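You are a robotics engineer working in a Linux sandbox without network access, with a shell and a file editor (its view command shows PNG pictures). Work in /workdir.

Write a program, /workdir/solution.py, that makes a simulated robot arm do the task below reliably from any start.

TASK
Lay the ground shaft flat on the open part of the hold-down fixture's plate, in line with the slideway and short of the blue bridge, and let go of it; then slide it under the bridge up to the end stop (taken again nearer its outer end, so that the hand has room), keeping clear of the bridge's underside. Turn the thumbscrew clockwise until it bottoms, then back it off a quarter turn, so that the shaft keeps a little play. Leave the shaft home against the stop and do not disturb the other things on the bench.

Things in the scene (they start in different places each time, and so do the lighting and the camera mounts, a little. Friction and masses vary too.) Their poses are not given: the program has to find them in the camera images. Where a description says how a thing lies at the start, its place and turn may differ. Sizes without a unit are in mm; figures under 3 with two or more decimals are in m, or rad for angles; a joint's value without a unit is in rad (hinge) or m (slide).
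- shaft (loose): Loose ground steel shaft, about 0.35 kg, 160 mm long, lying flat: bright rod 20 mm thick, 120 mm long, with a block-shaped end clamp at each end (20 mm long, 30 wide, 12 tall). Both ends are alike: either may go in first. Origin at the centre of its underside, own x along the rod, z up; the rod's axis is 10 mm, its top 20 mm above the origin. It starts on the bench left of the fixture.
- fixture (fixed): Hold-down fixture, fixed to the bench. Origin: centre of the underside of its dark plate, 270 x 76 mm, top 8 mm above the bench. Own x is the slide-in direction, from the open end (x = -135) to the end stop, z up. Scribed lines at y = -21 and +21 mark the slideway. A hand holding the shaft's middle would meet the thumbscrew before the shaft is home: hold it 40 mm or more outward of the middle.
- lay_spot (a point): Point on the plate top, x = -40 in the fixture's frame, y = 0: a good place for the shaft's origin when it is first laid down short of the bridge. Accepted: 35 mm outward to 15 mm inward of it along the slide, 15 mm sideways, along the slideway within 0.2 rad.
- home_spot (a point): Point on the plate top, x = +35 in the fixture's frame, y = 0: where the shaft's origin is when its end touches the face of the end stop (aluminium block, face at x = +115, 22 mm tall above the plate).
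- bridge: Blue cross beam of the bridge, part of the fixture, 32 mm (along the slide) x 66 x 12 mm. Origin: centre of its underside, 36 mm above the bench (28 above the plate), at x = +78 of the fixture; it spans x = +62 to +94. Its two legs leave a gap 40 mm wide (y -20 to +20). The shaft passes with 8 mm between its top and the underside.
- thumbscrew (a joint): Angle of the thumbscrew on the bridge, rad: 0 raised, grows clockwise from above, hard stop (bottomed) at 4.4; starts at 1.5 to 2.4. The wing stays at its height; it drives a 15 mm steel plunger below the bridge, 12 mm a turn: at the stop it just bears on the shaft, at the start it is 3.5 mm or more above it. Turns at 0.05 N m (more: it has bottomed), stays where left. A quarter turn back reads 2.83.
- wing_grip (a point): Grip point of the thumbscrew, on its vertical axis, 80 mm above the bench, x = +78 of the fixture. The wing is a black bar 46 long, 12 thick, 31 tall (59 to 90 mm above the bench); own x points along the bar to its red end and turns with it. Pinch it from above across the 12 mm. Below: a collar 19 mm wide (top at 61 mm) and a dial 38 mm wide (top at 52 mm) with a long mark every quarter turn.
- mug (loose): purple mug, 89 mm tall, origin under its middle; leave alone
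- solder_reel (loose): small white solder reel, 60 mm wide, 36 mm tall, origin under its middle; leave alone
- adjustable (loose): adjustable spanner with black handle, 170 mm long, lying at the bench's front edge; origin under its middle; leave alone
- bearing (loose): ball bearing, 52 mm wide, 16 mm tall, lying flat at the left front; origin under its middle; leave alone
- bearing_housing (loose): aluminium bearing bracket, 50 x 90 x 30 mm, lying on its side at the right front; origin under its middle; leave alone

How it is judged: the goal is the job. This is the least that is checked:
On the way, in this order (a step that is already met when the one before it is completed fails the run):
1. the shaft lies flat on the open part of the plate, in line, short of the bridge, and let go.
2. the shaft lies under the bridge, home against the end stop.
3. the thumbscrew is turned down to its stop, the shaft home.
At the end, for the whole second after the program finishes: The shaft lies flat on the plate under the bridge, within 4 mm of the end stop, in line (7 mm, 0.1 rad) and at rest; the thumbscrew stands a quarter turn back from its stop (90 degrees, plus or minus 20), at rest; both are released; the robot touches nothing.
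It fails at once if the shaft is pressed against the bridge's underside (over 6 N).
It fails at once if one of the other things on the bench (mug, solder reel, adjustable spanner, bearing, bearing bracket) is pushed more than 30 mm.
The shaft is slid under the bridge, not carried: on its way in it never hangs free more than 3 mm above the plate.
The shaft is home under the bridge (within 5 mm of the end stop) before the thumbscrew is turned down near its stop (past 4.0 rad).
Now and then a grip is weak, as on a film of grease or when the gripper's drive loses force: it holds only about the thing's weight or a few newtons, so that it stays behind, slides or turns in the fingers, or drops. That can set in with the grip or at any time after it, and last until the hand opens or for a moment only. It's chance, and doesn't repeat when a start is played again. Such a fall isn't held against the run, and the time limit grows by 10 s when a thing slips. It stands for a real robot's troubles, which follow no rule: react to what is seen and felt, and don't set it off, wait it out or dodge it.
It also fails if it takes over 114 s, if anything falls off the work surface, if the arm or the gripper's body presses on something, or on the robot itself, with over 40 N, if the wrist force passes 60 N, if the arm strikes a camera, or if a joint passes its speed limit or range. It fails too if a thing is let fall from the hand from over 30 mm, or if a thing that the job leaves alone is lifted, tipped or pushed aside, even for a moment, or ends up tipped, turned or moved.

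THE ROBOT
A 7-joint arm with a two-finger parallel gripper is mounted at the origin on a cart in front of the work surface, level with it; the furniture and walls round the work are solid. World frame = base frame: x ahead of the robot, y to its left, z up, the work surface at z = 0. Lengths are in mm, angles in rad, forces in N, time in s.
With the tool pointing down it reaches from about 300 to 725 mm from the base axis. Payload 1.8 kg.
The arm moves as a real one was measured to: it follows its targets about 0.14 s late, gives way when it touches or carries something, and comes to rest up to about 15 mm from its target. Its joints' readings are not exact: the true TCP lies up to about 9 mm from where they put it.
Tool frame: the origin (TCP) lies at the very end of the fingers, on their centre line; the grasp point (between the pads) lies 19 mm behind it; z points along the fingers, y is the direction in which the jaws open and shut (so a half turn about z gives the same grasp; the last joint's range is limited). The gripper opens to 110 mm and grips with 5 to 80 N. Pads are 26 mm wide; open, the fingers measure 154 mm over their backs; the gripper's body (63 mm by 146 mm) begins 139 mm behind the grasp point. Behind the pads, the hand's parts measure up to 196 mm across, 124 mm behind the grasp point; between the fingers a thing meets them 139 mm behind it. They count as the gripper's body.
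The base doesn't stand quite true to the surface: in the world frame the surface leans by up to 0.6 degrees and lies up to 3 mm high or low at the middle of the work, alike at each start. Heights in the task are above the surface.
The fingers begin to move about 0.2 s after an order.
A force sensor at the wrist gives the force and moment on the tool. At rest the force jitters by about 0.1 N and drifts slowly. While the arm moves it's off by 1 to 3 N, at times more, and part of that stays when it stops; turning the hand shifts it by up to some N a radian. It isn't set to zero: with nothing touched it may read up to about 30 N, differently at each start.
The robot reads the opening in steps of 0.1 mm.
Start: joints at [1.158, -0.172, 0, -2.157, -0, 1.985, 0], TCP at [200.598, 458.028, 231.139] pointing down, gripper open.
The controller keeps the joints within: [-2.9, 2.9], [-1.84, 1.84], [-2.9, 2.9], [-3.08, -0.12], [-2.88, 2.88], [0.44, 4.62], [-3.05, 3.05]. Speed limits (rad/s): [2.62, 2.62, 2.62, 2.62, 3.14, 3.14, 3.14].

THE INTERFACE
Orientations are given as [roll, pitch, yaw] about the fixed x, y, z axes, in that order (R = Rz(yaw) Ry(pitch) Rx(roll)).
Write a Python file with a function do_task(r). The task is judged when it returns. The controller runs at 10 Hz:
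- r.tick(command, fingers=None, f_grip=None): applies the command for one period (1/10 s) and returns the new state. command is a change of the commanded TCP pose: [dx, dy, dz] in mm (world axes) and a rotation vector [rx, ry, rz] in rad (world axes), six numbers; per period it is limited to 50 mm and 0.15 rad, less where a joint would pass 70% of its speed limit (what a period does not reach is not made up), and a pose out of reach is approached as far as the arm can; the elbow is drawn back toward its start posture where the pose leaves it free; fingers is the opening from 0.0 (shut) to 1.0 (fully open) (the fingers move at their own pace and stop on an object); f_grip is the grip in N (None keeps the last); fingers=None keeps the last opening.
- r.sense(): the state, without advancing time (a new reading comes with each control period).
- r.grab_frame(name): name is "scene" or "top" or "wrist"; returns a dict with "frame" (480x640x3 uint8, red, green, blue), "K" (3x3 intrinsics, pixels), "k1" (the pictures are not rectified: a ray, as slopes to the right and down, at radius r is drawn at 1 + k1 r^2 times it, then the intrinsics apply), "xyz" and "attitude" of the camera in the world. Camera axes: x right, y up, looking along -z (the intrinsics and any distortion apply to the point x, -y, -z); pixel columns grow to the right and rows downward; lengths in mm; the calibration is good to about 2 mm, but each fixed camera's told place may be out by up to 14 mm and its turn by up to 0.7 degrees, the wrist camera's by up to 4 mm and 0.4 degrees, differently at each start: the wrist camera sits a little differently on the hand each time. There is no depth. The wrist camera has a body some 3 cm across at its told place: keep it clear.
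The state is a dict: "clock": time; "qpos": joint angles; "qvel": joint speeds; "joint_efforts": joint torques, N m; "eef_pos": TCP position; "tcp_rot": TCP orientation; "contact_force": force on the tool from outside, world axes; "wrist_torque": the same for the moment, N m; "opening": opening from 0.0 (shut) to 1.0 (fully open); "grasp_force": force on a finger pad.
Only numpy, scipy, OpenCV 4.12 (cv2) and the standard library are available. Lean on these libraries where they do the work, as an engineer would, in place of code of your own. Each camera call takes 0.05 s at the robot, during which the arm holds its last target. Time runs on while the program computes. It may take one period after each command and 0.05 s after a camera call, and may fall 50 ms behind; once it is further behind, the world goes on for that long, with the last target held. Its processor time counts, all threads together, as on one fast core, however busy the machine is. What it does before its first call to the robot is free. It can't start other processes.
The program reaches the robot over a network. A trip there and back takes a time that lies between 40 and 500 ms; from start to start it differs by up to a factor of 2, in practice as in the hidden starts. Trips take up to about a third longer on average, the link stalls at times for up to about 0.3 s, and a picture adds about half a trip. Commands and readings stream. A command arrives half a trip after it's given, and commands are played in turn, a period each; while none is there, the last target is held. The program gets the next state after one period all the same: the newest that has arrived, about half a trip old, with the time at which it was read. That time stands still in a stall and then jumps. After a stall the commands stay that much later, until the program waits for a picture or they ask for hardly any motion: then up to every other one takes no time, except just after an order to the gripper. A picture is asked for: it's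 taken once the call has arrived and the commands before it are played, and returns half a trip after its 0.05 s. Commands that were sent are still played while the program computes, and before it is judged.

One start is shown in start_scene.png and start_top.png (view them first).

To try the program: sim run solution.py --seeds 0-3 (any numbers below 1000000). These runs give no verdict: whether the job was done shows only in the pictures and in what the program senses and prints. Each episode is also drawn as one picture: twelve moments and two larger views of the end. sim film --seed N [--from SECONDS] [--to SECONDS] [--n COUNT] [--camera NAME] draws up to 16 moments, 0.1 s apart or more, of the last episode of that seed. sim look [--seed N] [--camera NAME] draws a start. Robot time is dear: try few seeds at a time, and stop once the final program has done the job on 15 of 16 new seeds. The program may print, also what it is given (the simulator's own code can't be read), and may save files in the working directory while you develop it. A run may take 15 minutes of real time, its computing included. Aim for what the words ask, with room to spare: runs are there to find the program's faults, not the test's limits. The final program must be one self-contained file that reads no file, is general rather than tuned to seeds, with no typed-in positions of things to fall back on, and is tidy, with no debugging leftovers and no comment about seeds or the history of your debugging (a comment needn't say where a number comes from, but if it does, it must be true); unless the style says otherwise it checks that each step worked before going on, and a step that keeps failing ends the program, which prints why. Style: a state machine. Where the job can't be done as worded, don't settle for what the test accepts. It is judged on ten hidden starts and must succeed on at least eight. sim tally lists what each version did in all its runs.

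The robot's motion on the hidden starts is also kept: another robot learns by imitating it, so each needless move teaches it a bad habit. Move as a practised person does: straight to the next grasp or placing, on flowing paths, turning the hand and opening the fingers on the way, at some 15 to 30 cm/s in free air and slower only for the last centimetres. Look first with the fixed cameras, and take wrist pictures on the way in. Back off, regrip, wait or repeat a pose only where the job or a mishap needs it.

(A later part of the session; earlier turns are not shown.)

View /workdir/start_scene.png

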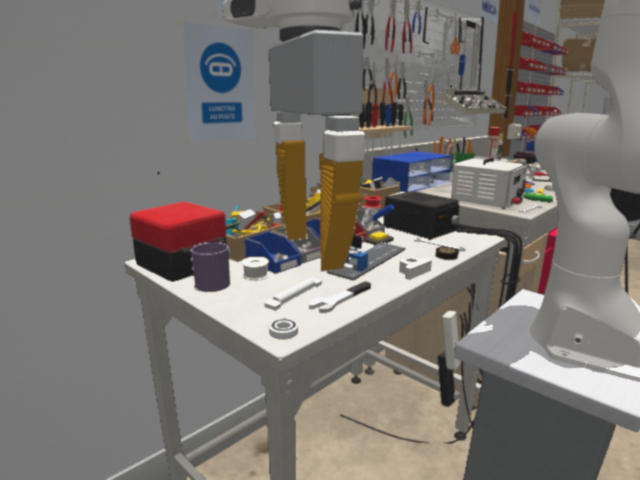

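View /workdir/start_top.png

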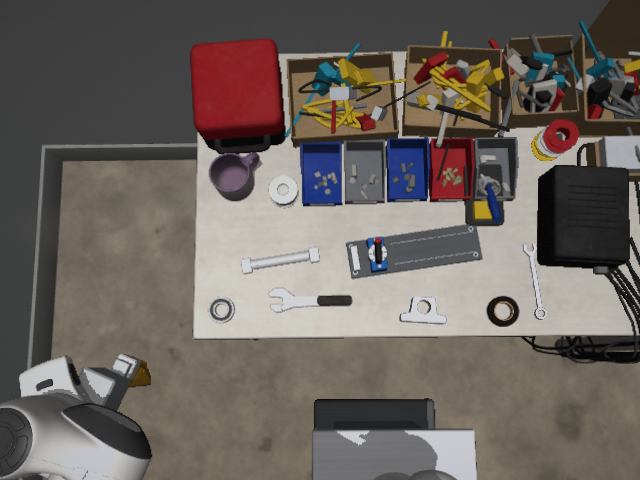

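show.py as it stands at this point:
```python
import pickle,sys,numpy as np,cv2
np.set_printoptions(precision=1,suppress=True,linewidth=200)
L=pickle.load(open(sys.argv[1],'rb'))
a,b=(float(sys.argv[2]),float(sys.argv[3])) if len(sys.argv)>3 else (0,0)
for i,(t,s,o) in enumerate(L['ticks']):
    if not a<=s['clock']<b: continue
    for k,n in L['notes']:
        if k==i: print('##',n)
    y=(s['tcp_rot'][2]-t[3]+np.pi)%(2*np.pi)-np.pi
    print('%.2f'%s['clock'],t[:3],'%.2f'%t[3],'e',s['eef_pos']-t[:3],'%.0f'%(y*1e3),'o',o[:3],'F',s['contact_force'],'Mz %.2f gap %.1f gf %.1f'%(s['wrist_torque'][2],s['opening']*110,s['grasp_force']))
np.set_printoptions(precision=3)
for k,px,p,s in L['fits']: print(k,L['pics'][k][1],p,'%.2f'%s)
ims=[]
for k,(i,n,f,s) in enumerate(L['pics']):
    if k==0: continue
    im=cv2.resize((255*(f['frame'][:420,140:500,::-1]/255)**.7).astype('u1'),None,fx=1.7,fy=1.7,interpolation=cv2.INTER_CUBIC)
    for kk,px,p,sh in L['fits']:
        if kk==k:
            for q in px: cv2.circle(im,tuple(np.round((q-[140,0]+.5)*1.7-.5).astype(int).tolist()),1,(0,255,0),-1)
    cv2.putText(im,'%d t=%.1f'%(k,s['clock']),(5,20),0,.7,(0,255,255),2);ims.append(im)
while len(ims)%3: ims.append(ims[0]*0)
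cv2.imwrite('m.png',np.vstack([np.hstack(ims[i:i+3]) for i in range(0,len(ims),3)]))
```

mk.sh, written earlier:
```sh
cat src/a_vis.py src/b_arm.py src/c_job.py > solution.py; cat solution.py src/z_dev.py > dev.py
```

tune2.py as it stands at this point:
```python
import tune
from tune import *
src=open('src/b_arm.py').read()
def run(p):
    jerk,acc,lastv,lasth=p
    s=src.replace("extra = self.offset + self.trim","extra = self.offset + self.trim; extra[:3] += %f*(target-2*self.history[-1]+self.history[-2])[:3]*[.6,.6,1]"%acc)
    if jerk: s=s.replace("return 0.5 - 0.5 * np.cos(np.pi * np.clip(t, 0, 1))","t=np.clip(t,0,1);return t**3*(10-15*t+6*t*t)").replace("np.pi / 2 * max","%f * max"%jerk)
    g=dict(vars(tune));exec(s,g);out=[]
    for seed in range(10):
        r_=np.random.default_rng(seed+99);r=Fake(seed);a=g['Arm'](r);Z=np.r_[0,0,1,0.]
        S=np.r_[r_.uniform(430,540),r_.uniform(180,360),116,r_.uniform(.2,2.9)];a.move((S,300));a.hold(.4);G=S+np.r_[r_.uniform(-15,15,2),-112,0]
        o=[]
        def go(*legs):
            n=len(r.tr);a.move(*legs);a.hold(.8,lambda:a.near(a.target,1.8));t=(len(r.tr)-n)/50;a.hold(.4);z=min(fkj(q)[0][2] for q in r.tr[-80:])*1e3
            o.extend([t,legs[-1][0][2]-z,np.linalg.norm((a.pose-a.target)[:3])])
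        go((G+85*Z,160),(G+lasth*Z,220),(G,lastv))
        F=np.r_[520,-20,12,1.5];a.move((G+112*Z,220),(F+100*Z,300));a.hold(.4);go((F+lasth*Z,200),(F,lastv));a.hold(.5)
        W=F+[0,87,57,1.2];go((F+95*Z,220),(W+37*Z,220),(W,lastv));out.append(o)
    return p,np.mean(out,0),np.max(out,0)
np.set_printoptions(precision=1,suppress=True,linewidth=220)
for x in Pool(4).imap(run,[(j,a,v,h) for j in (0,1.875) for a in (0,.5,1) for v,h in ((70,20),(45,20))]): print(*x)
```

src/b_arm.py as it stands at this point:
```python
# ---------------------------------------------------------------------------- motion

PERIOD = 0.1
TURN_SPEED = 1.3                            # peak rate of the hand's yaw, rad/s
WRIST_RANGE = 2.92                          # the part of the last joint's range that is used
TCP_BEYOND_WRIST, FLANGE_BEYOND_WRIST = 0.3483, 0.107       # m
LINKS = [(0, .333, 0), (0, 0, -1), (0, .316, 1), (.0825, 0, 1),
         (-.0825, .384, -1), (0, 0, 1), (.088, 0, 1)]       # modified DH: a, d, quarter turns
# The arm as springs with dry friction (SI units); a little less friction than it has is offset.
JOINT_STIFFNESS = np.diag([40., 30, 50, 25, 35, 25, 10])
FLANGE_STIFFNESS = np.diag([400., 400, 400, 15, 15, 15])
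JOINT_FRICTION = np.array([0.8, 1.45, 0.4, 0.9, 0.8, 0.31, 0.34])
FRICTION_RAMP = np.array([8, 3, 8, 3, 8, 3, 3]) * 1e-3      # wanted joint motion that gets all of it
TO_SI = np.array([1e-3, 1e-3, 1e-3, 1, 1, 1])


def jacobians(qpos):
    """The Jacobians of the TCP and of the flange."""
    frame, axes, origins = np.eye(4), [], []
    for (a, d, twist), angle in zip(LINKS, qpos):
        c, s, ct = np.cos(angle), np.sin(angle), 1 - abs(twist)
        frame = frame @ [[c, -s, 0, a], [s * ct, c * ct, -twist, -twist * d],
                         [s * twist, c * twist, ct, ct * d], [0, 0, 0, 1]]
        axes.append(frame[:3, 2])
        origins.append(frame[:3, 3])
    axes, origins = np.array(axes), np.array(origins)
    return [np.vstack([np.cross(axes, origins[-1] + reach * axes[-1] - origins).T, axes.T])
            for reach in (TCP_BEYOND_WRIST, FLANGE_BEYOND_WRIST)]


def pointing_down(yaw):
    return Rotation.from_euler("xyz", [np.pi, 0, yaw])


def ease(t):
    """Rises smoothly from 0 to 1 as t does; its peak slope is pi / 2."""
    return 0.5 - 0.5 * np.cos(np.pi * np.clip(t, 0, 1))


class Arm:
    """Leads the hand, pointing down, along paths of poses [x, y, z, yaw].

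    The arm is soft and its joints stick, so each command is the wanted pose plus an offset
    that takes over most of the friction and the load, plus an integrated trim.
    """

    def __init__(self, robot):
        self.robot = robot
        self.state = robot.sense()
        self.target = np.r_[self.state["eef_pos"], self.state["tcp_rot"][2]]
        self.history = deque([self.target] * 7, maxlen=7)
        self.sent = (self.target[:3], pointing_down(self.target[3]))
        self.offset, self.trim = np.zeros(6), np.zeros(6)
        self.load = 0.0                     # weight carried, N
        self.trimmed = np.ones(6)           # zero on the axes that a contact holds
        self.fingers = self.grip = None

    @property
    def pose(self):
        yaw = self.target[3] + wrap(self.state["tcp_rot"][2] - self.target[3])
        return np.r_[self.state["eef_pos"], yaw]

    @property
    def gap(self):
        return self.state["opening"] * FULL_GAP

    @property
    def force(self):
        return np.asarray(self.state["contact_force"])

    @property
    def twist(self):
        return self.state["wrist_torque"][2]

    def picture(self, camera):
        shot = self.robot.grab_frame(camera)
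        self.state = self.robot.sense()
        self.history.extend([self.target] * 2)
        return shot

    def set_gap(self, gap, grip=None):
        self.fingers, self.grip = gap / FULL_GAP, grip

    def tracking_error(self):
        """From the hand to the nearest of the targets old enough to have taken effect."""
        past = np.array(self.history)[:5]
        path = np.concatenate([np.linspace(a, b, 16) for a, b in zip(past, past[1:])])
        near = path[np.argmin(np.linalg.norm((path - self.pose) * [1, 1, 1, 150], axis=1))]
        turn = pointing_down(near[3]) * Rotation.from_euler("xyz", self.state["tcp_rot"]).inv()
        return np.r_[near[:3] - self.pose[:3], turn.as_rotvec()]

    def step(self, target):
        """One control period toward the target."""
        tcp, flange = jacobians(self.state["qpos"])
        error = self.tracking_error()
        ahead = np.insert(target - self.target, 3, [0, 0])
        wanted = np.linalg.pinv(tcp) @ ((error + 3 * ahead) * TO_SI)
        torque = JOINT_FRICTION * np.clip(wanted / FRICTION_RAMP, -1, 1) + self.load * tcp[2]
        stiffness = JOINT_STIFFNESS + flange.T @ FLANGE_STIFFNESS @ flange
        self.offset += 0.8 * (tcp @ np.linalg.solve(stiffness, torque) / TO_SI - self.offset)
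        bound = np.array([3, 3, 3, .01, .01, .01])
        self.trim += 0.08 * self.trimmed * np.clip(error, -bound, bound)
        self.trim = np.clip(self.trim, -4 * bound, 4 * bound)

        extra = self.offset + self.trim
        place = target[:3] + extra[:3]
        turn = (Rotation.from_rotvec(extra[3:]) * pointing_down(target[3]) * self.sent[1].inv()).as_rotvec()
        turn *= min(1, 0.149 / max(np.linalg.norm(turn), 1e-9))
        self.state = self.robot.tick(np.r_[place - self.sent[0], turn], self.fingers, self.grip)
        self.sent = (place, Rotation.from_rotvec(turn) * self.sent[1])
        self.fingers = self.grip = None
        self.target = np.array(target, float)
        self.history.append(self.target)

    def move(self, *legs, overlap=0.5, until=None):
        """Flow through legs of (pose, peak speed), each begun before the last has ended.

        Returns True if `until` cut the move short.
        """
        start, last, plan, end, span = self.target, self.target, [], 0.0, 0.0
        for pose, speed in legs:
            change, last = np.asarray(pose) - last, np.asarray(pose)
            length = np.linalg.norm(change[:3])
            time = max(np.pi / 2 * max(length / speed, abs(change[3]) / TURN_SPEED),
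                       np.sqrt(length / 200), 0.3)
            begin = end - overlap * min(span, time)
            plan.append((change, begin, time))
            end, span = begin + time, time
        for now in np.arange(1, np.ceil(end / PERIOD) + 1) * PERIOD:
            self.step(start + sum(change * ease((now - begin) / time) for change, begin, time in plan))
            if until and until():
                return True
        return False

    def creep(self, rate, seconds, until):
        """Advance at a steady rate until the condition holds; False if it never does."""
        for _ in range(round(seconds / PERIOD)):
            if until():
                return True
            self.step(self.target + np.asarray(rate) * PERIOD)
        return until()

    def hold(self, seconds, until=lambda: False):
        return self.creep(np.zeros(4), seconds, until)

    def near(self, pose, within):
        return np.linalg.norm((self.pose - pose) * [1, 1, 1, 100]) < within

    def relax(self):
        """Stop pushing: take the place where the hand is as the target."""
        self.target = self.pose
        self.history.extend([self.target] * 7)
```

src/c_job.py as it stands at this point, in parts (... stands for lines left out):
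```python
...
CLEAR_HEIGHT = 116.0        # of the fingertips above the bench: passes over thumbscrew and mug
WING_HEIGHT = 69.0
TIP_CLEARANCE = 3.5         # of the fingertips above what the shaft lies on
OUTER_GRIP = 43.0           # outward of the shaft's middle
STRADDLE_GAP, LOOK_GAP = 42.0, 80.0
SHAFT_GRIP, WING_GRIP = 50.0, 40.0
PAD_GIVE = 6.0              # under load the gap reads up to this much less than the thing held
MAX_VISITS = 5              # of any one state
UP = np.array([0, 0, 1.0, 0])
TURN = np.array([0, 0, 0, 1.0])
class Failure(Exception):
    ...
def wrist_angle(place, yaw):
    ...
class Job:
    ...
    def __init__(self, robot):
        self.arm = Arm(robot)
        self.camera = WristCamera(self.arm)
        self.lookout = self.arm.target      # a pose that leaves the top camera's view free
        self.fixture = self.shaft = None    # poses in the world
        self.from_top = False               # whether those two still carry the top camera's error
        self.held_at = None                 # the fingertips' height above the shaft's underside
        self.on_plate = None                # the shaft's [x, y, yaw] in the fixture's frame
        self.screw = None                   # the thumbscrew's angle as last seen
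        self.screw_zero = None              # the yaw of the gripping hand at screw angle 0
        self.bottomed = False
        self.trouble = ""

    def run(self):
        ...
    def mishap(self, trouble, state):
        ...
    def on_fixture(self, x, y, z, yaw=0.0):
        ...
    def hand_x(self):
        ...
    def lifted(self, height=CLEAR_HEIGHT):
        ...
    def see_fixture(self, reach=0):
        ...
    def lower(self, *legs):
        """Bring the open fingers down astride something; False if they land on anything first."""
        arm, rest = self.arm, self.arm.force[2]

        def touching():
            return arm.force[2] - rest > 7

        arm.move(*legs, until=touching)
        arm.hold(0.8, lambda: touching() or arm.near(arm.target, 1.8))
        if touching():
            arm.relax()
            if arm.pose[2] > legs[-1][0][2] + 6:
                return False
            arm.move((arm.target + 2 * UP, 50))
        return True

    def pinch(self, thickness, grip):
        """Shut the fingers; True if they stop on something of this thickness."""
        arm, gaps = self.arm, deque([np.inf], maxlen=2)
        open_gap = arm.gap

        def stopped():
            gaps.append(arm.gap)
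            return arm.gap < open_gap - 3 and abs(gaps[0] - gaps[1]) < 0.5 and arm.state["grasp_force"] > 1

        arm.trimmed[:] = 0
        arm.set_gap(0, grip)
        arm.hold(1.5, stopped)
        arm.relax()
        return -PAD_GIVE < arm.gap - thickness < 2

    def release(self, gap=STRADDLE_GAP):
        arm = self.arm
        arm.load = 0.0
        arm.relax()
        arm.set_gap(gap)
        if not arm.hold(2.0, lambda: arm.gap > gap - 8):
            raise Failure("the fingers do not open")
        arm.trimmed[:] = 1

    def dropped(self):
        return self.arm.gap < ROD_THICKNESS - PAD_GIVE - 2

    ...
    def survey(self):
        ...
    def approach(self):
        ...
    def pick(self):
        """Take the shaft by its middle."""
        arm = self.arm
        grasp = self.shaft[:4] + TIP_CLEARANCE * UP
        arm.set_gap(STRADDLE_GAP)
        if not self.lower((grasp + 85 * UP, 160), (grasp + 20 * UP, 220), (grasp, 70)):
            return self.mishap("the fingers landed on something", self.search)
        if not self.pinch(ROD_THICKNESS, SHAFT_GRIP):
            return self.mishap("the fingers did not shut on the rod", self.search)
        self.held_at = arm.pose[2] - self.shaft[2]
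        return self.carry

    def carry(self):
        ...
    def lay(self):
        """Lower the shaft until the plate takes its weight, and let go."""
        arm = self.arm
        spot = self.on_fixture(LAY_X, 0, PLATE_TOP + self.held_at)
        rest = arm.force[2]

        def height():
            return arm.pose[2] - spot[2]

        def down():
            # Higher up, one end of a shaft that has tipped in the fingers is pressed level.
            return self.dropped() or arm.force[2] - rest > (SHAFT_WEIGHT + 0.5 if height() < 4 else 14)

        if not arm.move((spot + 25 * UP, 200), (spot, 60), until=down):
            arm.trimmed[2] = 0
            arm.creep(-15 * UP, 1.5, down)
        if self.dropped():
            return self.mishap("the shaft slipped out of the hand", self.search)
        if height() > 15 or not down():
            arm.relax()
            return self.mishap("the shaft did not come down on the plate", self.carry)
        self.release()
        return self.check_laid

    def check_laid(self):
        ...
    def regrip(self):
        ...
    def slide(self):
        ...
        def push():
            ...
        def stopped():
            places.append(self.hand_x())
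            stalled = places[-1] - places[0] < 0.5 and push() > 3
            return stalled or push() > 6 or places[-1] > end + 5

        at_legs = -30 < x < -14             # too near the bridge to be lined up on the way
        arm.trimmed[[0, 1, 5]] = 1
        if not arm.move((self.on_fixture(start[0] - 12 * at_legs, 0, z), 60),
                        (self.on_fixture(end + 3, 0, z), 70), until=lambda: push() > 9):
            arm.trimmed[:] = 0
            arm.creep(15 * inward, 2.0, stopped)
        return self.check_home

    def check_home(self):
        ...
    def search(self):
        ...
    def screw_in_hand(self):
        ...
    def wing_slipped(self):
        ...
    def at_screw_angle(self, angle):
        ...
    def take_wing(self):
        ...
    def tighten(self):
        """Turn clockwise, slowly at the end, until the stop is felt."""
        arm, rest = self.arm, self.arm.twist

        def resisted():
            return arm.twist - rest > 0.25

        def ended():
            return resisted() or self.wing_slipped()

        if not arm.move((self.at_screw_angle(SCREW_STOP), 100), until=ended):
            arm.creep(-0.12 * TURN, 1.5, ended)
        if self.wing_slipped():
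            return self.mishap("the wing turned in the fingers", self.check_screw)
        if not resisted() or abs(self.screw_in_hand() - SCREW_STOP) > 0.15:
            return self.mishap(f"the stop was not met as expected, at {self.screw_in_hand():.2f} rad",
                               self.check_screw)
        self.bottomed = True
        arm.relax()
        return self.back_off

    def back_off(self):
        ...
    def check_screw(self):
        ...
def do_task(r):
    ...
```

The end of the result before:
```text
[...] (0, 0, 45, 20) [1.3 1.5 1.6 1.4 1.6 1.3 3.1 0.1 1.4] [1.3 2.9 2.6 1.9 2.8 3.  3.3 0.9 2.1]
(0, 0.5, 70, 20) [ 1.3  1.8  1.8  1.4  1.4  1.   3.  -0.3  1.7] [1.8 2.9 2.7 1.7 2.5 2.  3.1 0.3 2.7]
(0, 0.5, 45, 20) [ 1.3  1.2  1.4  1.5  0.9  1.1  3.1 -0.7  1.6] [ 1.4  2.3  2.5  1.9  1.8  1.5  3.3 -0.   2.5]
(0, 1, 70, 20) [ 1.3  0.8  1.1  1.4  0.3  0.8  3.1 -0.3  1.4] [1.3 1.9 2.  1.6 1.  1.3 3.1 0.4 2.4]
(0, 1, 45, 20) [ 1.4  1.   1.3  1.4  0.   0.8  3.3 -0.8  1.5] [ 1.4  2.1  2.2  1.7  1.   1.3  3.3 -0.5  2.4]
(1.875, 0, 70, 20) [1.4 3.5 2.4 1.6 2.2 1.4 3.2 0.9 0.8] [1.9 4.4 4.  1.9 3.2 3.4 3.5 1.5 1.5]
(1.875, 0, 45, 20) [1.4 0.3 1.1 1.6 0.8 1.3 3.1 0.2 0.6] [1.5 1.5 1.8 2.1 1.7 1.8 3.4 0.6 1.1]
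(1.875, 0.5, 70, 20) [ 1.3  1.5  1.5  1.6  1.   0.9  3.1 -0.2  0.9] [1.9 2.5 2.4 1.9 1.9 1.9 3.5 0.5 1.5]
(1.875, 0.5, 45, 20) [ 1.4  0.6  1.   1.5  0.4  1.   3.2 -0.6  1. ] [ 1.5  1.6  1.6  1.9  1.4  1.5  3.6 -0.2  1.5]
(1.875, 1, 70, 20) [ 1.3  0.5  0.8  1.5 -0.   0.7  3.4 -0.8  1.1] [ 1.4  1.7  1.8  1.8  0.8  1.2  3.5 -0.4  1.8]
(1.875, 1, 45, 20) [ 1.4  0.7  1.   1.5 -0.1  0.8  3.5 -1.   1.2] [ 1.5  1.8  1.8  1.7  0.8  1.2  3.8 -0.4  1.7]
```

```bash
cd /workdir; python3 - <<'E'
def rep(s,a,b):
    assert a in s,a
    return s.replace(a,b)
s=open('src/b_arm.py').read()
a=s.index("        extra = self.offset");b=s.index("        self.fingers = self.grip = None\n        self.target = np.array(target")
s=s[:a]+'''        extra = self.offset + self.trim
        extra[:3] += INERTIA_LEAD * (target - 2 * self.history[-1] + self.history[-2])[:3]
        wanted_turn = Rotation.from_rotvec(extra[3:]) * pointing_down(target[3])
        shift = at_most(target[:3] + extra[:3] - self.sent[0], 40)
        turn = at_most((wanted_turn * self.sent[1].inv()).as_rotvec(), 0.149)
        self.state = self.robot.tick(np.r_[shift, turn], self.fingers, self.grip)
        self.sent = (self.sent[0] + shift, Rotation.from_rotvec(turn) * self.sent[1])
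'''+s[b:]
s=rep(s,"TO_SI =","INERTIA_LEAD = np.array([0.6, 0.6, 1.0])                    # mass over stiffness, in periods squared\nTO_SI =")
s=rep(s,"def ease(t):",'''def at_most(vector, length):
    return vector * length / max(np.linalg.norm(vector), length)


def ease(t):''')
s=rep(s,"that takes over most of the friction and the load, plus","that takes over most of the friction, the inertia and the load, plus")
open('src/b_arm.py','w').write(s)
s=open('src/c_job.py').read()
s=rep(s,'''        arm, rest = self.arm, self.arm.force[2]

        def touching():
            return arm.force[2] - rest > 7
''','''        arm, rest, goal = self.arm, self.arm.force[2], legs[-1][0]

        def touching():
            nonlocal rest
            if abs(arm.pose[3] - goal[3]) > 0.2:        # turning the hand shifts the reading
                rest = arm.force[2]
            return arm.force[2] - rest > 7
''')
s=rep(s,"arm.near(arm.target, 1.8)","arm.near(goal, 1.8)")
s=rep(s,"legs[-1][0][2] + 6","goal[2] + 7")
s=rep(s,"        arm.load = 0.0\n        arm.relax()\n","        arm.load = 0.0\n")
s=rep(s,"        grasp = self.shaft[:4] + TIP_CLEARANCE * UP\n","        grasp = self.shaft[:4] + self.pick_height * UP\n")
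s=rep(s,'''            return self.mishap("the fingers did not shut on the rod", self.search)
        self.held_at = arm.pose[2] - self.shaft[2]''','''            self.pick_height = 0.0
            return self.mishap("the fingers did not shut on the rod", self.search)
        self.held_at = np.clip(arm.pose[2] - self.shaft[2], 0, TIP_CLEARANCE + 1.5)''')
s=rep(s,"        self.held_at = None ","        self.pick_height = TIP_CLEARANCE    # lowered once a grasp has missed\n        self.held_at = None ")
s=rep(s,"(spot, 60), until=down)","(spot - 2 * UP, 60), until=down)")
s=rep(s,'''        if height() > 15 or not down():
            arm.relax()
''','''        arm.relax()
        if height() > 15 or not down():
''')
s=rep(s,"            arm.creep(15 * inward, 2.0, stopped)\n","            arm.creep(15 * inward, 2.0, stopped)\n        arm.relax()\n")
s=rep(s,'''        arm = self.arm
        self.release()
        arm.move((self.lifted(), 200))
''','''        arm = self.arm
        lost_at = arm.pose
        self.release()
        arm.move((np.r_[lost_at[:2], self.lifted()[2], arm.target[3]], 200))
''')
s=rep(s,'''        arm, rest = self.arm, self.arm.twist

        def resisted():
            return arm.twist - rest > 0.25

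        def ended():
''','''        arm = self.arm
        readings = [(-np.inf, arm.twist)]

        def resisted():
            # The reading drifts as the hand turns: only its rise over the last bit of turn counts.
            before = [twist for angle, twist in readings if angle < self.screw_in_hand() - 0.12]
            return arm.twist - before[-1] > 0.25

        def ended():
            readings.append((self.screw_in_hand(), arm.twist))
''')
open('src/c_job.py','w').write(s)
E
cat >> src/z_dev.py <<'E'
E
cat > summ.py <<'E'
import pickle,sys,numpy as np
for n in sys.argv[1:]:
    L=pickle.load(open(n,'rb'));T=L['ticks'];N=[(k,t.split()[-1]) for k,t in L['notes'] if ' s  ' in t]+[(len(T),'')];o=n[4:-4]
    for (a,nm),(b,_) in zip(N,N[1:]):
        if b<=a: continue
        F=np.array([s['contact_force'] for t,s,_ in T[a:b]]);F=F-F[0];M=np.array([s['wrist_torque'][2] for t,s,_ in T[a:b]])
        if nm in('pick','regrip','take_wing'):
            gf=max([s['grasp_force'] for t,s,_ in T[a:b] if s['opening']*110>41]+[0]);o+=' | %s Fz%.0f tip%.0f z%.1f'%(nm,F[:,2].max(),gf,T[b-1][1]['eef_pos'][2])
        if nm in('lay',): o+=' | lay Fz%.0f z%.1f'%(F[:,2].max(),T[b-1][1]['eef_pos'][2])
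        if nm=='slide':
            t=T[b-1][0];nrm=np.r_[-np.sin(t[3]),np.cos(t[3]),0];e=np.array([(s['eef_pos']-t[:3])@nrm for _,s,_ in T[a+8:b]] or [0]);z=np.array([s['eef_pos'][2] for _,s,_ in T[a:b]])
            o+=' | slide lat%.1f dz%.1f F%.0f'%(np.abs(e).max(),z.max()-z[0],np.linalg.norm(F,axis=1).max())
        if nm=='tighten': o+=' | turn F%.0f'%np.linalg.norm(F,axis=1).max()
        if nm=='back_off': o+=' M%.2f'%(M.max()-M[5:9].mean())
    print(o,'| z',[round(float(f[2][2]),1) for f in L['fits'] if f[0] in(2,3)])
E
sh mk.sh; sim run dev.py --seeds 20-25 | tee o.txt | grep -vE '^ +[0-9.]+ s  |^  printed'; python3 summ.py $(grep -o 'd/r_[0-9]*.pkl' o.txt)
```

```text
seed 20: ran (27.17 s, 0.62 s of it while the program computed)
  peaks (forces smoothed over 0.04 s; joint_speed as a share of its limit): {'wrist_N': 8.1, 'joint_speed': 0.41}
    done: shaft -0.4 mm from the stop, thumbscrew at 2.89 rad
    d/r_2179194.pkl shares [1.0, 0.93, 0.85, 0.79, 0.86, 0.97, 0.67, 1.0, 0.86, 1.0]
seed 21: ran (26.26 s, 0.54 s of it while the program computed)
  peaks (forces smoothed over 0.04 s; joint_speed as a share of its limit): {'wrist_N': 7.45, 'joint_speed': 0.41}
    done: shaft 0.2 mm from the stop, thumbscrew at 2.88 rad
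    d/r_2179204.pkl shares [1.0, 0.93, 0.97, 0.8, 0.92, 0.99, 0.68, 1.0, 0.88, 1.0]
seed 22: ran (30.53 s, 0.62 s of it while the program computed)
  peaks (forces smoothed over 0.04 s; joint_speed as a share of its limit): {'wrist_N': 9.36, 'joint_speed': 0.41}
    done: shaft -0.3 mm from the stop, thumbscrew at 2.86 rad
    d/r_2179291.pkl shares [1.0, 0.97, 0.8, 0.74, 0.93, 0.85, 0.73, 1.0, 0.91, 1.0]
seed 23: ran (27.94 s, 0.56 s of it while the program computed)
  peaks (forces smoothed over 0.04 s; joint_speed as a share of its limit): {'wrist_N': 10.38, 'joint_speed': 0.41}
    done: shaft -1.4 mm from the stop, thumbscrew at 2.88 rad
    d/r_2179274.pkl shares [1.0, 0.93, 0.85, 0.73, 0.92, 0.98, 0.72, 0.95, 0.89, 0.98]
seed 24: ran (31.42 s, 0.76 s of it while the program computed)
  peaks (forces smoothed over 0.04 s; joint_speed as a share of its limit): {'wrist_N': 7.37, 'joint_speed': 0.31}
             the shaft is not home, -7.2 mm short
             the shaft is not home, -4.9 mm short
             the shaft is not home, 34.7 mm short
             the fingers did not shut on the rod
             the shaft is not home, -7.4 mm short
             the shaft is not home, -7.8 mm short
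    stopped: step 'regrip' keeps failing: the shaft is not home, -7.8 mm short
    d/r_2179777.pkl shares [1.0, 0.93, 0.79, 0.69, 0.82, 0.98, 0.62, 1.0, 0.64, 1.0, 0.62, 0.59, 0.69, 0.86, 0.65, 0.98]
seed 25: ran (25.29 s, 0.59 s of it while the program computed)
  peaks (forces smoothed over 0.04 s; joint_speed as a share of its limit): {'wrist_N': 7.54, 'joint_speed': 0.41}
    done: shaft 0.0 mm from the stop, thumbscrew at 2.86 rad
    d/r_2179669.pkl shares [1.0, 0.93, 0.84, 0.83, 0.94, 1.0, 0.72, 1.0, 0.91, 1.0]
seed 20 drawn, picture: /workdir/pics/film_15_20.png
seed 21 drawn, picture: /workdir/pics/film_15_21.png
seed 22 drawn, picture: /workdir/pics/film_15_22.png
seed 23 drawn, picture: /workdir/pics/film_15_23.png
seed 24 drawn, picture: /workdir/pics/film_15_24.png
seed 25 drawn, picture: /workdir/pics/film_15_25.png
6 run
2179194 | pick Fz1 tip0 z10.4 | lay Fz6 z16.9 | regrip Fz1 tip0 z16.2 | slide lat0.8 dz0.0 F5 | take_wing Fz2 tip0 z74.1 | turn F6 M0.56 | z [8.0, 6.0]
2179204 | pick Fz1 tip0 z6.6 | lay Fz6 z13.8 | regrip Fz1 tip0 z16.3 | slide lat0.8 dz0.0 F4 | take_wing Fz2 tip0 z74.4 | turn F5 M0.56 | z [4.2, 5.0]
2179291 | pick Fz2 tip1 z6.0 | lay Fz7 z13.5 | regrip Fz2 tip0 z17.1 | slide lat2.7 dz0.0 F5 | take_wing Fz4 tip0 z75.3 | turn F7 M0.51 | z [4.1, 5.6]
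2179274 | pick Fz2 tip0 z9.3 | lay Fz10 z17.0 | regrip Fz4 tip0 z19.0 | slide lat2.1 dz0.1 F6 | take_wing Fz2 tip0 z74.2 | turn F6 M0.54 | z [7.1, 5.5]
2179777 | pick Fz2 tip1 z6.5 | lay Fz11 z13.7 | regrip Fz1 tip0 z16.4 | slide lat1.6 dz0.0 F2 | regrip Fz0 tip0 z16.3 | slide lat0.0 dz0.0 F1 | regrip Fz0 tip0 z16.3 | slide lat0.1 dz0.0 F1 | regrip Fz1 tip0 z17.6 | regrip Fz1 tip0 z16.4 | slide lat0.0 dz0.0 F1 | z [3.8, 5.1]
2179669 | pick Fz2 tip1 z6.5 | lay Fz7 z13.9 | regrip Fz1 tip0 z17.5 | slide lat0.7 dz0.1 F5 | take_wing Fz3 tip0 z74.6 | turn F6 M0.55 | z [4.1, 6.2]
```

```bash
cd /workdir; python3 show.py d/r_2179777.pkl 10.5 15.5
```

View /workdir/m.png

```text
10.50 [ 505.5 -142.8   14.1] 1.50 e [-0.8  0.6 -0.4] -1 o [-3.9 -1.4  4.1] F [-3.7 -2.1  8.4] Mz -0.04 gap 40.3 gf 3.1
##  10.5 s  check_laid
10.60 [ 505.3 -145.9   14.4] 1.50 e [-1.4  3.7 -0.2] 0 o [ 0.4 -5.5  0.2] F [-1.9 -1.4  4. ] Mz -0.03 gap 41.8 gf 0.8
10.70 [ 504.5 -154.5   15. ] 1.50 e [-0.8 12.3 -0.9] 1 o [ 1.5 -4.8 -0.9] F [-2.  -1.5  4.4] Mz -0.03 gap 41.9 gf 1.3
10.80 [ 503.5 -166.1   15.9] 1.50 e [ 0.1 23.8 -1.9] 3 o [ 2.4 -3.3 -1.2] F [-1.6 -1.3  5.1] Mz -0.03 gap 42.0 gf 1.6
10.90 [ 502.5 -177.2   16.8] 1.50 e [ 1.3 34.1 -2.5] 2 o [ 2.9 -2.5 -1.2] F [-1.   0.6  3.3] Mz -0.00 gap 42.0 gf 0.8
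11.00 [ 501.9 -184.6   17.4] 1.50 e [ 2.1 37.  -2.5] -0 o [ 2.8 -3.1 -1.2] F [-0.3  0.7  1.8] Mz -0.03 gap 42.0 gf 0.0
11.10 [ 501.7 -186.5   17.5] 1.50 e [ 1.7 29.1 -2. ] -1 o [ 4.5 -4.8 -1.7] F [-1.7 -0.3  2.8] Mz -0.02 gap 42.0 gf 0.0
##  11.5 s  regrip
11.67 [ 502.1 -187.    17.2] 1.50 e [ 0.3  3.3 -1.4] -1 o [ 3.  -3.7 -1.2] F [-0.9 -1.2  2.1] Mz -0.02 gap 42.0 gf 0.0
11.78 [ 502.9 -188.2   16.5] 1.50 e [-0.1  5.3 -0.7] 0 o [ 2.6 -3.7 -1. ] F [-1.  -1.2  1.8] Mz -0.02 gap 42.0 gf 0.0
11.88 [ 503.2 -188.8   16.2] 1.50 e [-0.4  5.9 -0.4] -0 o [ 2.  -3.4  0.2] F [-0.9 -1.1  1.9] Mz -0.02 gap 42.0 gf 0.0
11.97 [ 503.2 -188.8   16.2] 1.50 e [-0.2  5.  -0.3] -1 o [-2.7 -1.3  6.6] F [-1.  -1.2  2.1] Mz -0.03 gap 42.0 gf 0.0
12.08 [ 503.2 -188.8   16.2] 1.50 e [-0.   3.3 -0.2] -3 o [-3.3 -1.7  7.8] F [-1.2 -1.4  2.1] Mz -0.02 gap 42.0 gf 0.0
12.18 [ 503.2 -188.8   16.2] 1.50 e [ 0.   2.3 -0.1] -5 o [-4.7 -1.1  8. ] F [-1.1 -1.5  2.3] Mz -0.03 gap 42.0 gf 0.0
12.26 [ 503.2 -188.8   16.2] 1.50 e [-0.1  2.  -0.1] -5 o [-4.9 -1.2  7.1] F [-1.  -0.9  1.7] Mz -0.02 gap 42.0 gf 0.0
12.38 [ 503.2 -188.8   16.2] 1.50 e [-0.3  2.  -0.2] -4 o [-4.3 -1.6  6.4] F [-1.1 -1.1  1.9] Mz -0.02 gap 42.0 gf 0.0
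12.47 [ 503.2 -188.8   16.2] 1.50 e [-0.4  1.9 -0.3] -2 o [-1.6 -3.   4.4] F [-0.9 -1.1  2.1] Mz -0.02 gap 42.0 gf 0.0
12.57 [ 503.2 -188.8   16.2] 1.50 e [-0.5  1.8 -0.4] -1 o [ 1.  -4.4  1.8] F [-0.8 -1.   2.1] Mz -0.01 gap 42.0 gf 0.0
12.68 [ 503.2 -188.8   16.2] 1.50 e [-0.6  1.7 -0.4] 1 o [ 1.7 -4.4  1.5] F [-1.  -1.4  2.4] Mz -0.02 gap 42.0 gf 0.0
12.78 [ 503.2 -188.8   16.2] 1.50 e [-0.6  1.7 -0.5] 2 o [ 1.8 -4.2  1.6] F [-0.9 -1.2  2. ] Mz -0.02 gap 42.0 gf 0.0
12.88 [ 503.2 -188.8   16.2] 1.50 e [-0.5  1.6 -0.4] 2 o [ 1.8 -4.   1.7] F [-1.2 -1.   2.1] Mz -0.02 gap 42.0 gf 0.0
12.97 [ 503.2 -188.8   16.2] 1.50 e [-0.   1.4 -0.1] 2 o [ 1.8 -3.9  1.9] F [-1.2 -0.9  2. ] Mz -0.02 gap 42.0 gf 0.0
13.07 [ 503.2 -188.8   16.2] 1.50 e [0.4 1.3 0.2] 2 o [ 1.4 -3.9  2. ] F [-1.  -1.1  2.2] Mz -0.03 gap 42.0 gf 0.0
13.18 [ 503.2 -188.8   16.2] 1.50 e [0.7 1.3 0.3] 2 o [ 0.5 -3.8  1.9] F [-1.3 -1.2  2.3] Mz -0.03 gap 27.8 gf 0.0
13.28 [ 503.2 -188.8   16.2] 1.50 e [0.7 1.3 0.3] 3 o [-0.2 -3.8  2. ] F [-1.  -1.1  2.1] Mz -0.04 gap 16.5 gf 50.0
13.38 [ 503.2 -188.8   16.2] 1.50 e [0.7 1.3 0.3] 3 o [-0.4 -3.9  2. ] F [-1.2 -0.9  3. ] Mz -0.02 gap 16.5 gf 50.0
##  13.4 s  slide
13.48 [ 503.2 -187.4   16.3] 1.50 e [ 0.6 -0.1  0.1] 1 o [-5.1 -1.4  6. ] F [-1.3 -1.   3.9] Mz -0.03 gap 16.5 gf 50.0
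13.58 [ 501.9 -187.1   16. ] 1.50 e [ 1.9 -0.3  0.4] 3 o [-5.3 -0.9  6.9] F [-1.6 -0.8  4.3] Mz -0.04 gap 16.5 gf 50.0
13.68 [ 501.4 -185.8   15.9] 1.49 e [ 2.5 -1.6  0.5] 5 o [-5.3  0.1  7.1] F [-2.  -0.7  5.3] Mz -0.04 gap 16.5 gf 50.0
13.78 [ 501.6 -183.4   15.9] 1.49 e [ 2.3 -4.   0.5] 5 o [-5.8  1.3  7.3] F [-1.4 -1.2  3.3] Mz -0.05 gap 16.5 gf 50.0
13.88 [ 501.8 -179.9   15.9] 1.49 e [ 2.  -7.5  0.5] 4 o [-5.4  1.5  7.3] F [-0.9 -2.2  2.5] Mz -0.02 gap 16.5 gf 50.0
13.98 [ 502.2 -175.3   15.9] 1.49 e [  1.5 -11.4   0.5] 3 o [-4.9  1.3  7.1] F [-1.1 -2.5  2.3] Mz -0.02 gap 16.5 gf 50.0
14.07 [ 502.6 -169.9   15.9] 1.49 e [  1.  -15.3   0.5] 2 o [-4.8  0.8  7.1] F [-1.1 -2.4  2.3] Mz -0.03 gap 16.5 gf 50.0
14.18 [ 503.1 -163.8   15.9] 1.49 e [  0.5 -18.    0.5] 2 o [-4.8  0.4  7.1] F [-0.4 -2.1  2.7] Mz -0.03 gap 16.5 gf 50.0
14.28 [ 503.6 -157.1   15.9] 1.49 e [  0.  -20.6   0.5] 2 o [-5.2 -0.1  7.1] F [-0.7 -1.7  2.4] Mz -0.02 gap 16.5 gf 50.0
14.38 [ 504.1 -150.2   15.9] 1.49 e [ -0.2 -22.7   0.5] 2 o [-5.4 -0.4  7.1] F [-0.3 -2.6  2.4] Mz -0.03 gap 16.5 gf 50.0
14.48 [ 504.6 -143.3   15.9] 1.49 e [ -0.5 -25.    0.5] 2 o [-5.5 -0.3  7.1] F [-0.6 -2.   2. ] Mz -0.01 gap 16.5 gf 50.0
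14.58 [ 505.1 -136.5   15.9] 1.49 e [ -0.9 -26.8   0.5] 2 o [-5.5 -0.   7.1] F [-0.5 -1.9  1.8] Mz -0.02 gap 16.5 gf 50.0
14.68 [ 505.6 -130.    15.9] 1.49 e [ -1.3 -28.3   0.5] 2 o [-5.4  0.5  7.1] F [-1.4 -1.6  1.8] Mz -0.03 gap 16.5 gf 50.0
14.78 [ 506.1 -124.1   15.9] 1.49 e [ -1.6 -27.9   0.5] 2 o [-5.3  0.9  7.1] F [-1.1 -2.   2. ] Mz -0.02 gap 16.5 gf 50.0
14.88 [ 506.5 -119.    15.9] 1.49 e [ -1.6 -26.    0.5] 1 o [-5.3  1.2  7.1] F [-0.5 -2.3  2.2] Mz -0.02 gap 16.5 gf 50.0
14.97 [ 506.8 -114.8   15.9] 1.49 e [ -1.5 -22.9   0.4] 1 o [-5.4  1.   7.1] F [-1.1 -1.9  2. ] Mz -0.03 gap 16.5 gf 50.0
15.08 [ 507.  -111.7   15.9] 1.49 e [ -1.2 -18.5   0.4] 0 o [-5.6  0.4  7.1] F [-0.6 -1.5  1.8] Mz -0.03 gap 16.5 gf 50.0
15.18 [ 507.2 -109.7   15.9] 1.49 e [ -1.  -14.4   0.4] 0 o [-5.8 -0.4  7.1] F [ 0.1 -2.1  2.5] Mz -0.02 gap 16.5 gf 50.0
15.28 [ 507.2 -108.9   15.9] 1.49 e [ -0.8 -10.2   0.4] -0 o [-5.1 -1.7  5.1] F [-0.5 -1.6  2.6] Mz -0.03 gap 16.5 gf 50.0
15.38 [ 507.2 -108.9   15.9] 1.49 e [-0.7 -6.4  0.4] -1 o [-3.7 -2.9  3.4] F [-0.6 -2.3  2. ] Mz -0.02 gap 16.5 gf 50.0
15.48 [ 507.4 -107.4   15.9] 1.49 e [-0.8 -5.7  0.4] -0 o [-4.6 -2.2  4.3] F [-0.8 -1.4  2.6] Mz -0.03 gap 16.5 gf 50.0
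0 wrist [200.192 461.789 229.716   1.16    0.     -3.141] 1.00
1 top [490.83  -71.344  -0.002   1.498  -0.     -0.   ] 0.93
2 wrist [517.936 254.549   3.788   0.952  -0.     -0.   ] 0.79
3 wrist [ 507.972 -103.677    5.055    1.496   -0.001   -0.002] 0.69
4 wrist [ 507.542 -105.321    4.621    1.495    0.      -0.002] 0.82
4 wrist [ 506.45  -145.883   12.626    1.496    0.      -0.002] 0.98
5 wrist [ 507.703 -102.282    4.988    1.494    0.004   -0.004] 0.62
5 wrist [511.258 -60.221  12.826   1.497   0.004  -0.004] 1.00
6 wrist [ 507.735 -101.97     5.254    1.494    0.008   -0.006] 0.64
6 wrist [510.524 -62.118  12.926   1.494   0.008  -0.006] 1.00
7 wrist [ 507.724 -102.082    5.226    1.494    0.011   -0.008] 0.62
7 wrist [ 505.741 -101.56    13.211    1.439    0.011   -0.008] 0.59
8 wrist [ 507.845 -100.424    4.738    1.493    0.009   -0.009] 0.69
8 wrist [509.835 -57.956  12.332   1.454   0.009  -0.009] 0.86
9 wrist [ 507.66  -102.253    4.854    1.493    0.009   -0.01 ] 0.65
9 wrist [509.16  -59.381  12.457   1.481   0.009  -0.01 ] 0.98
```

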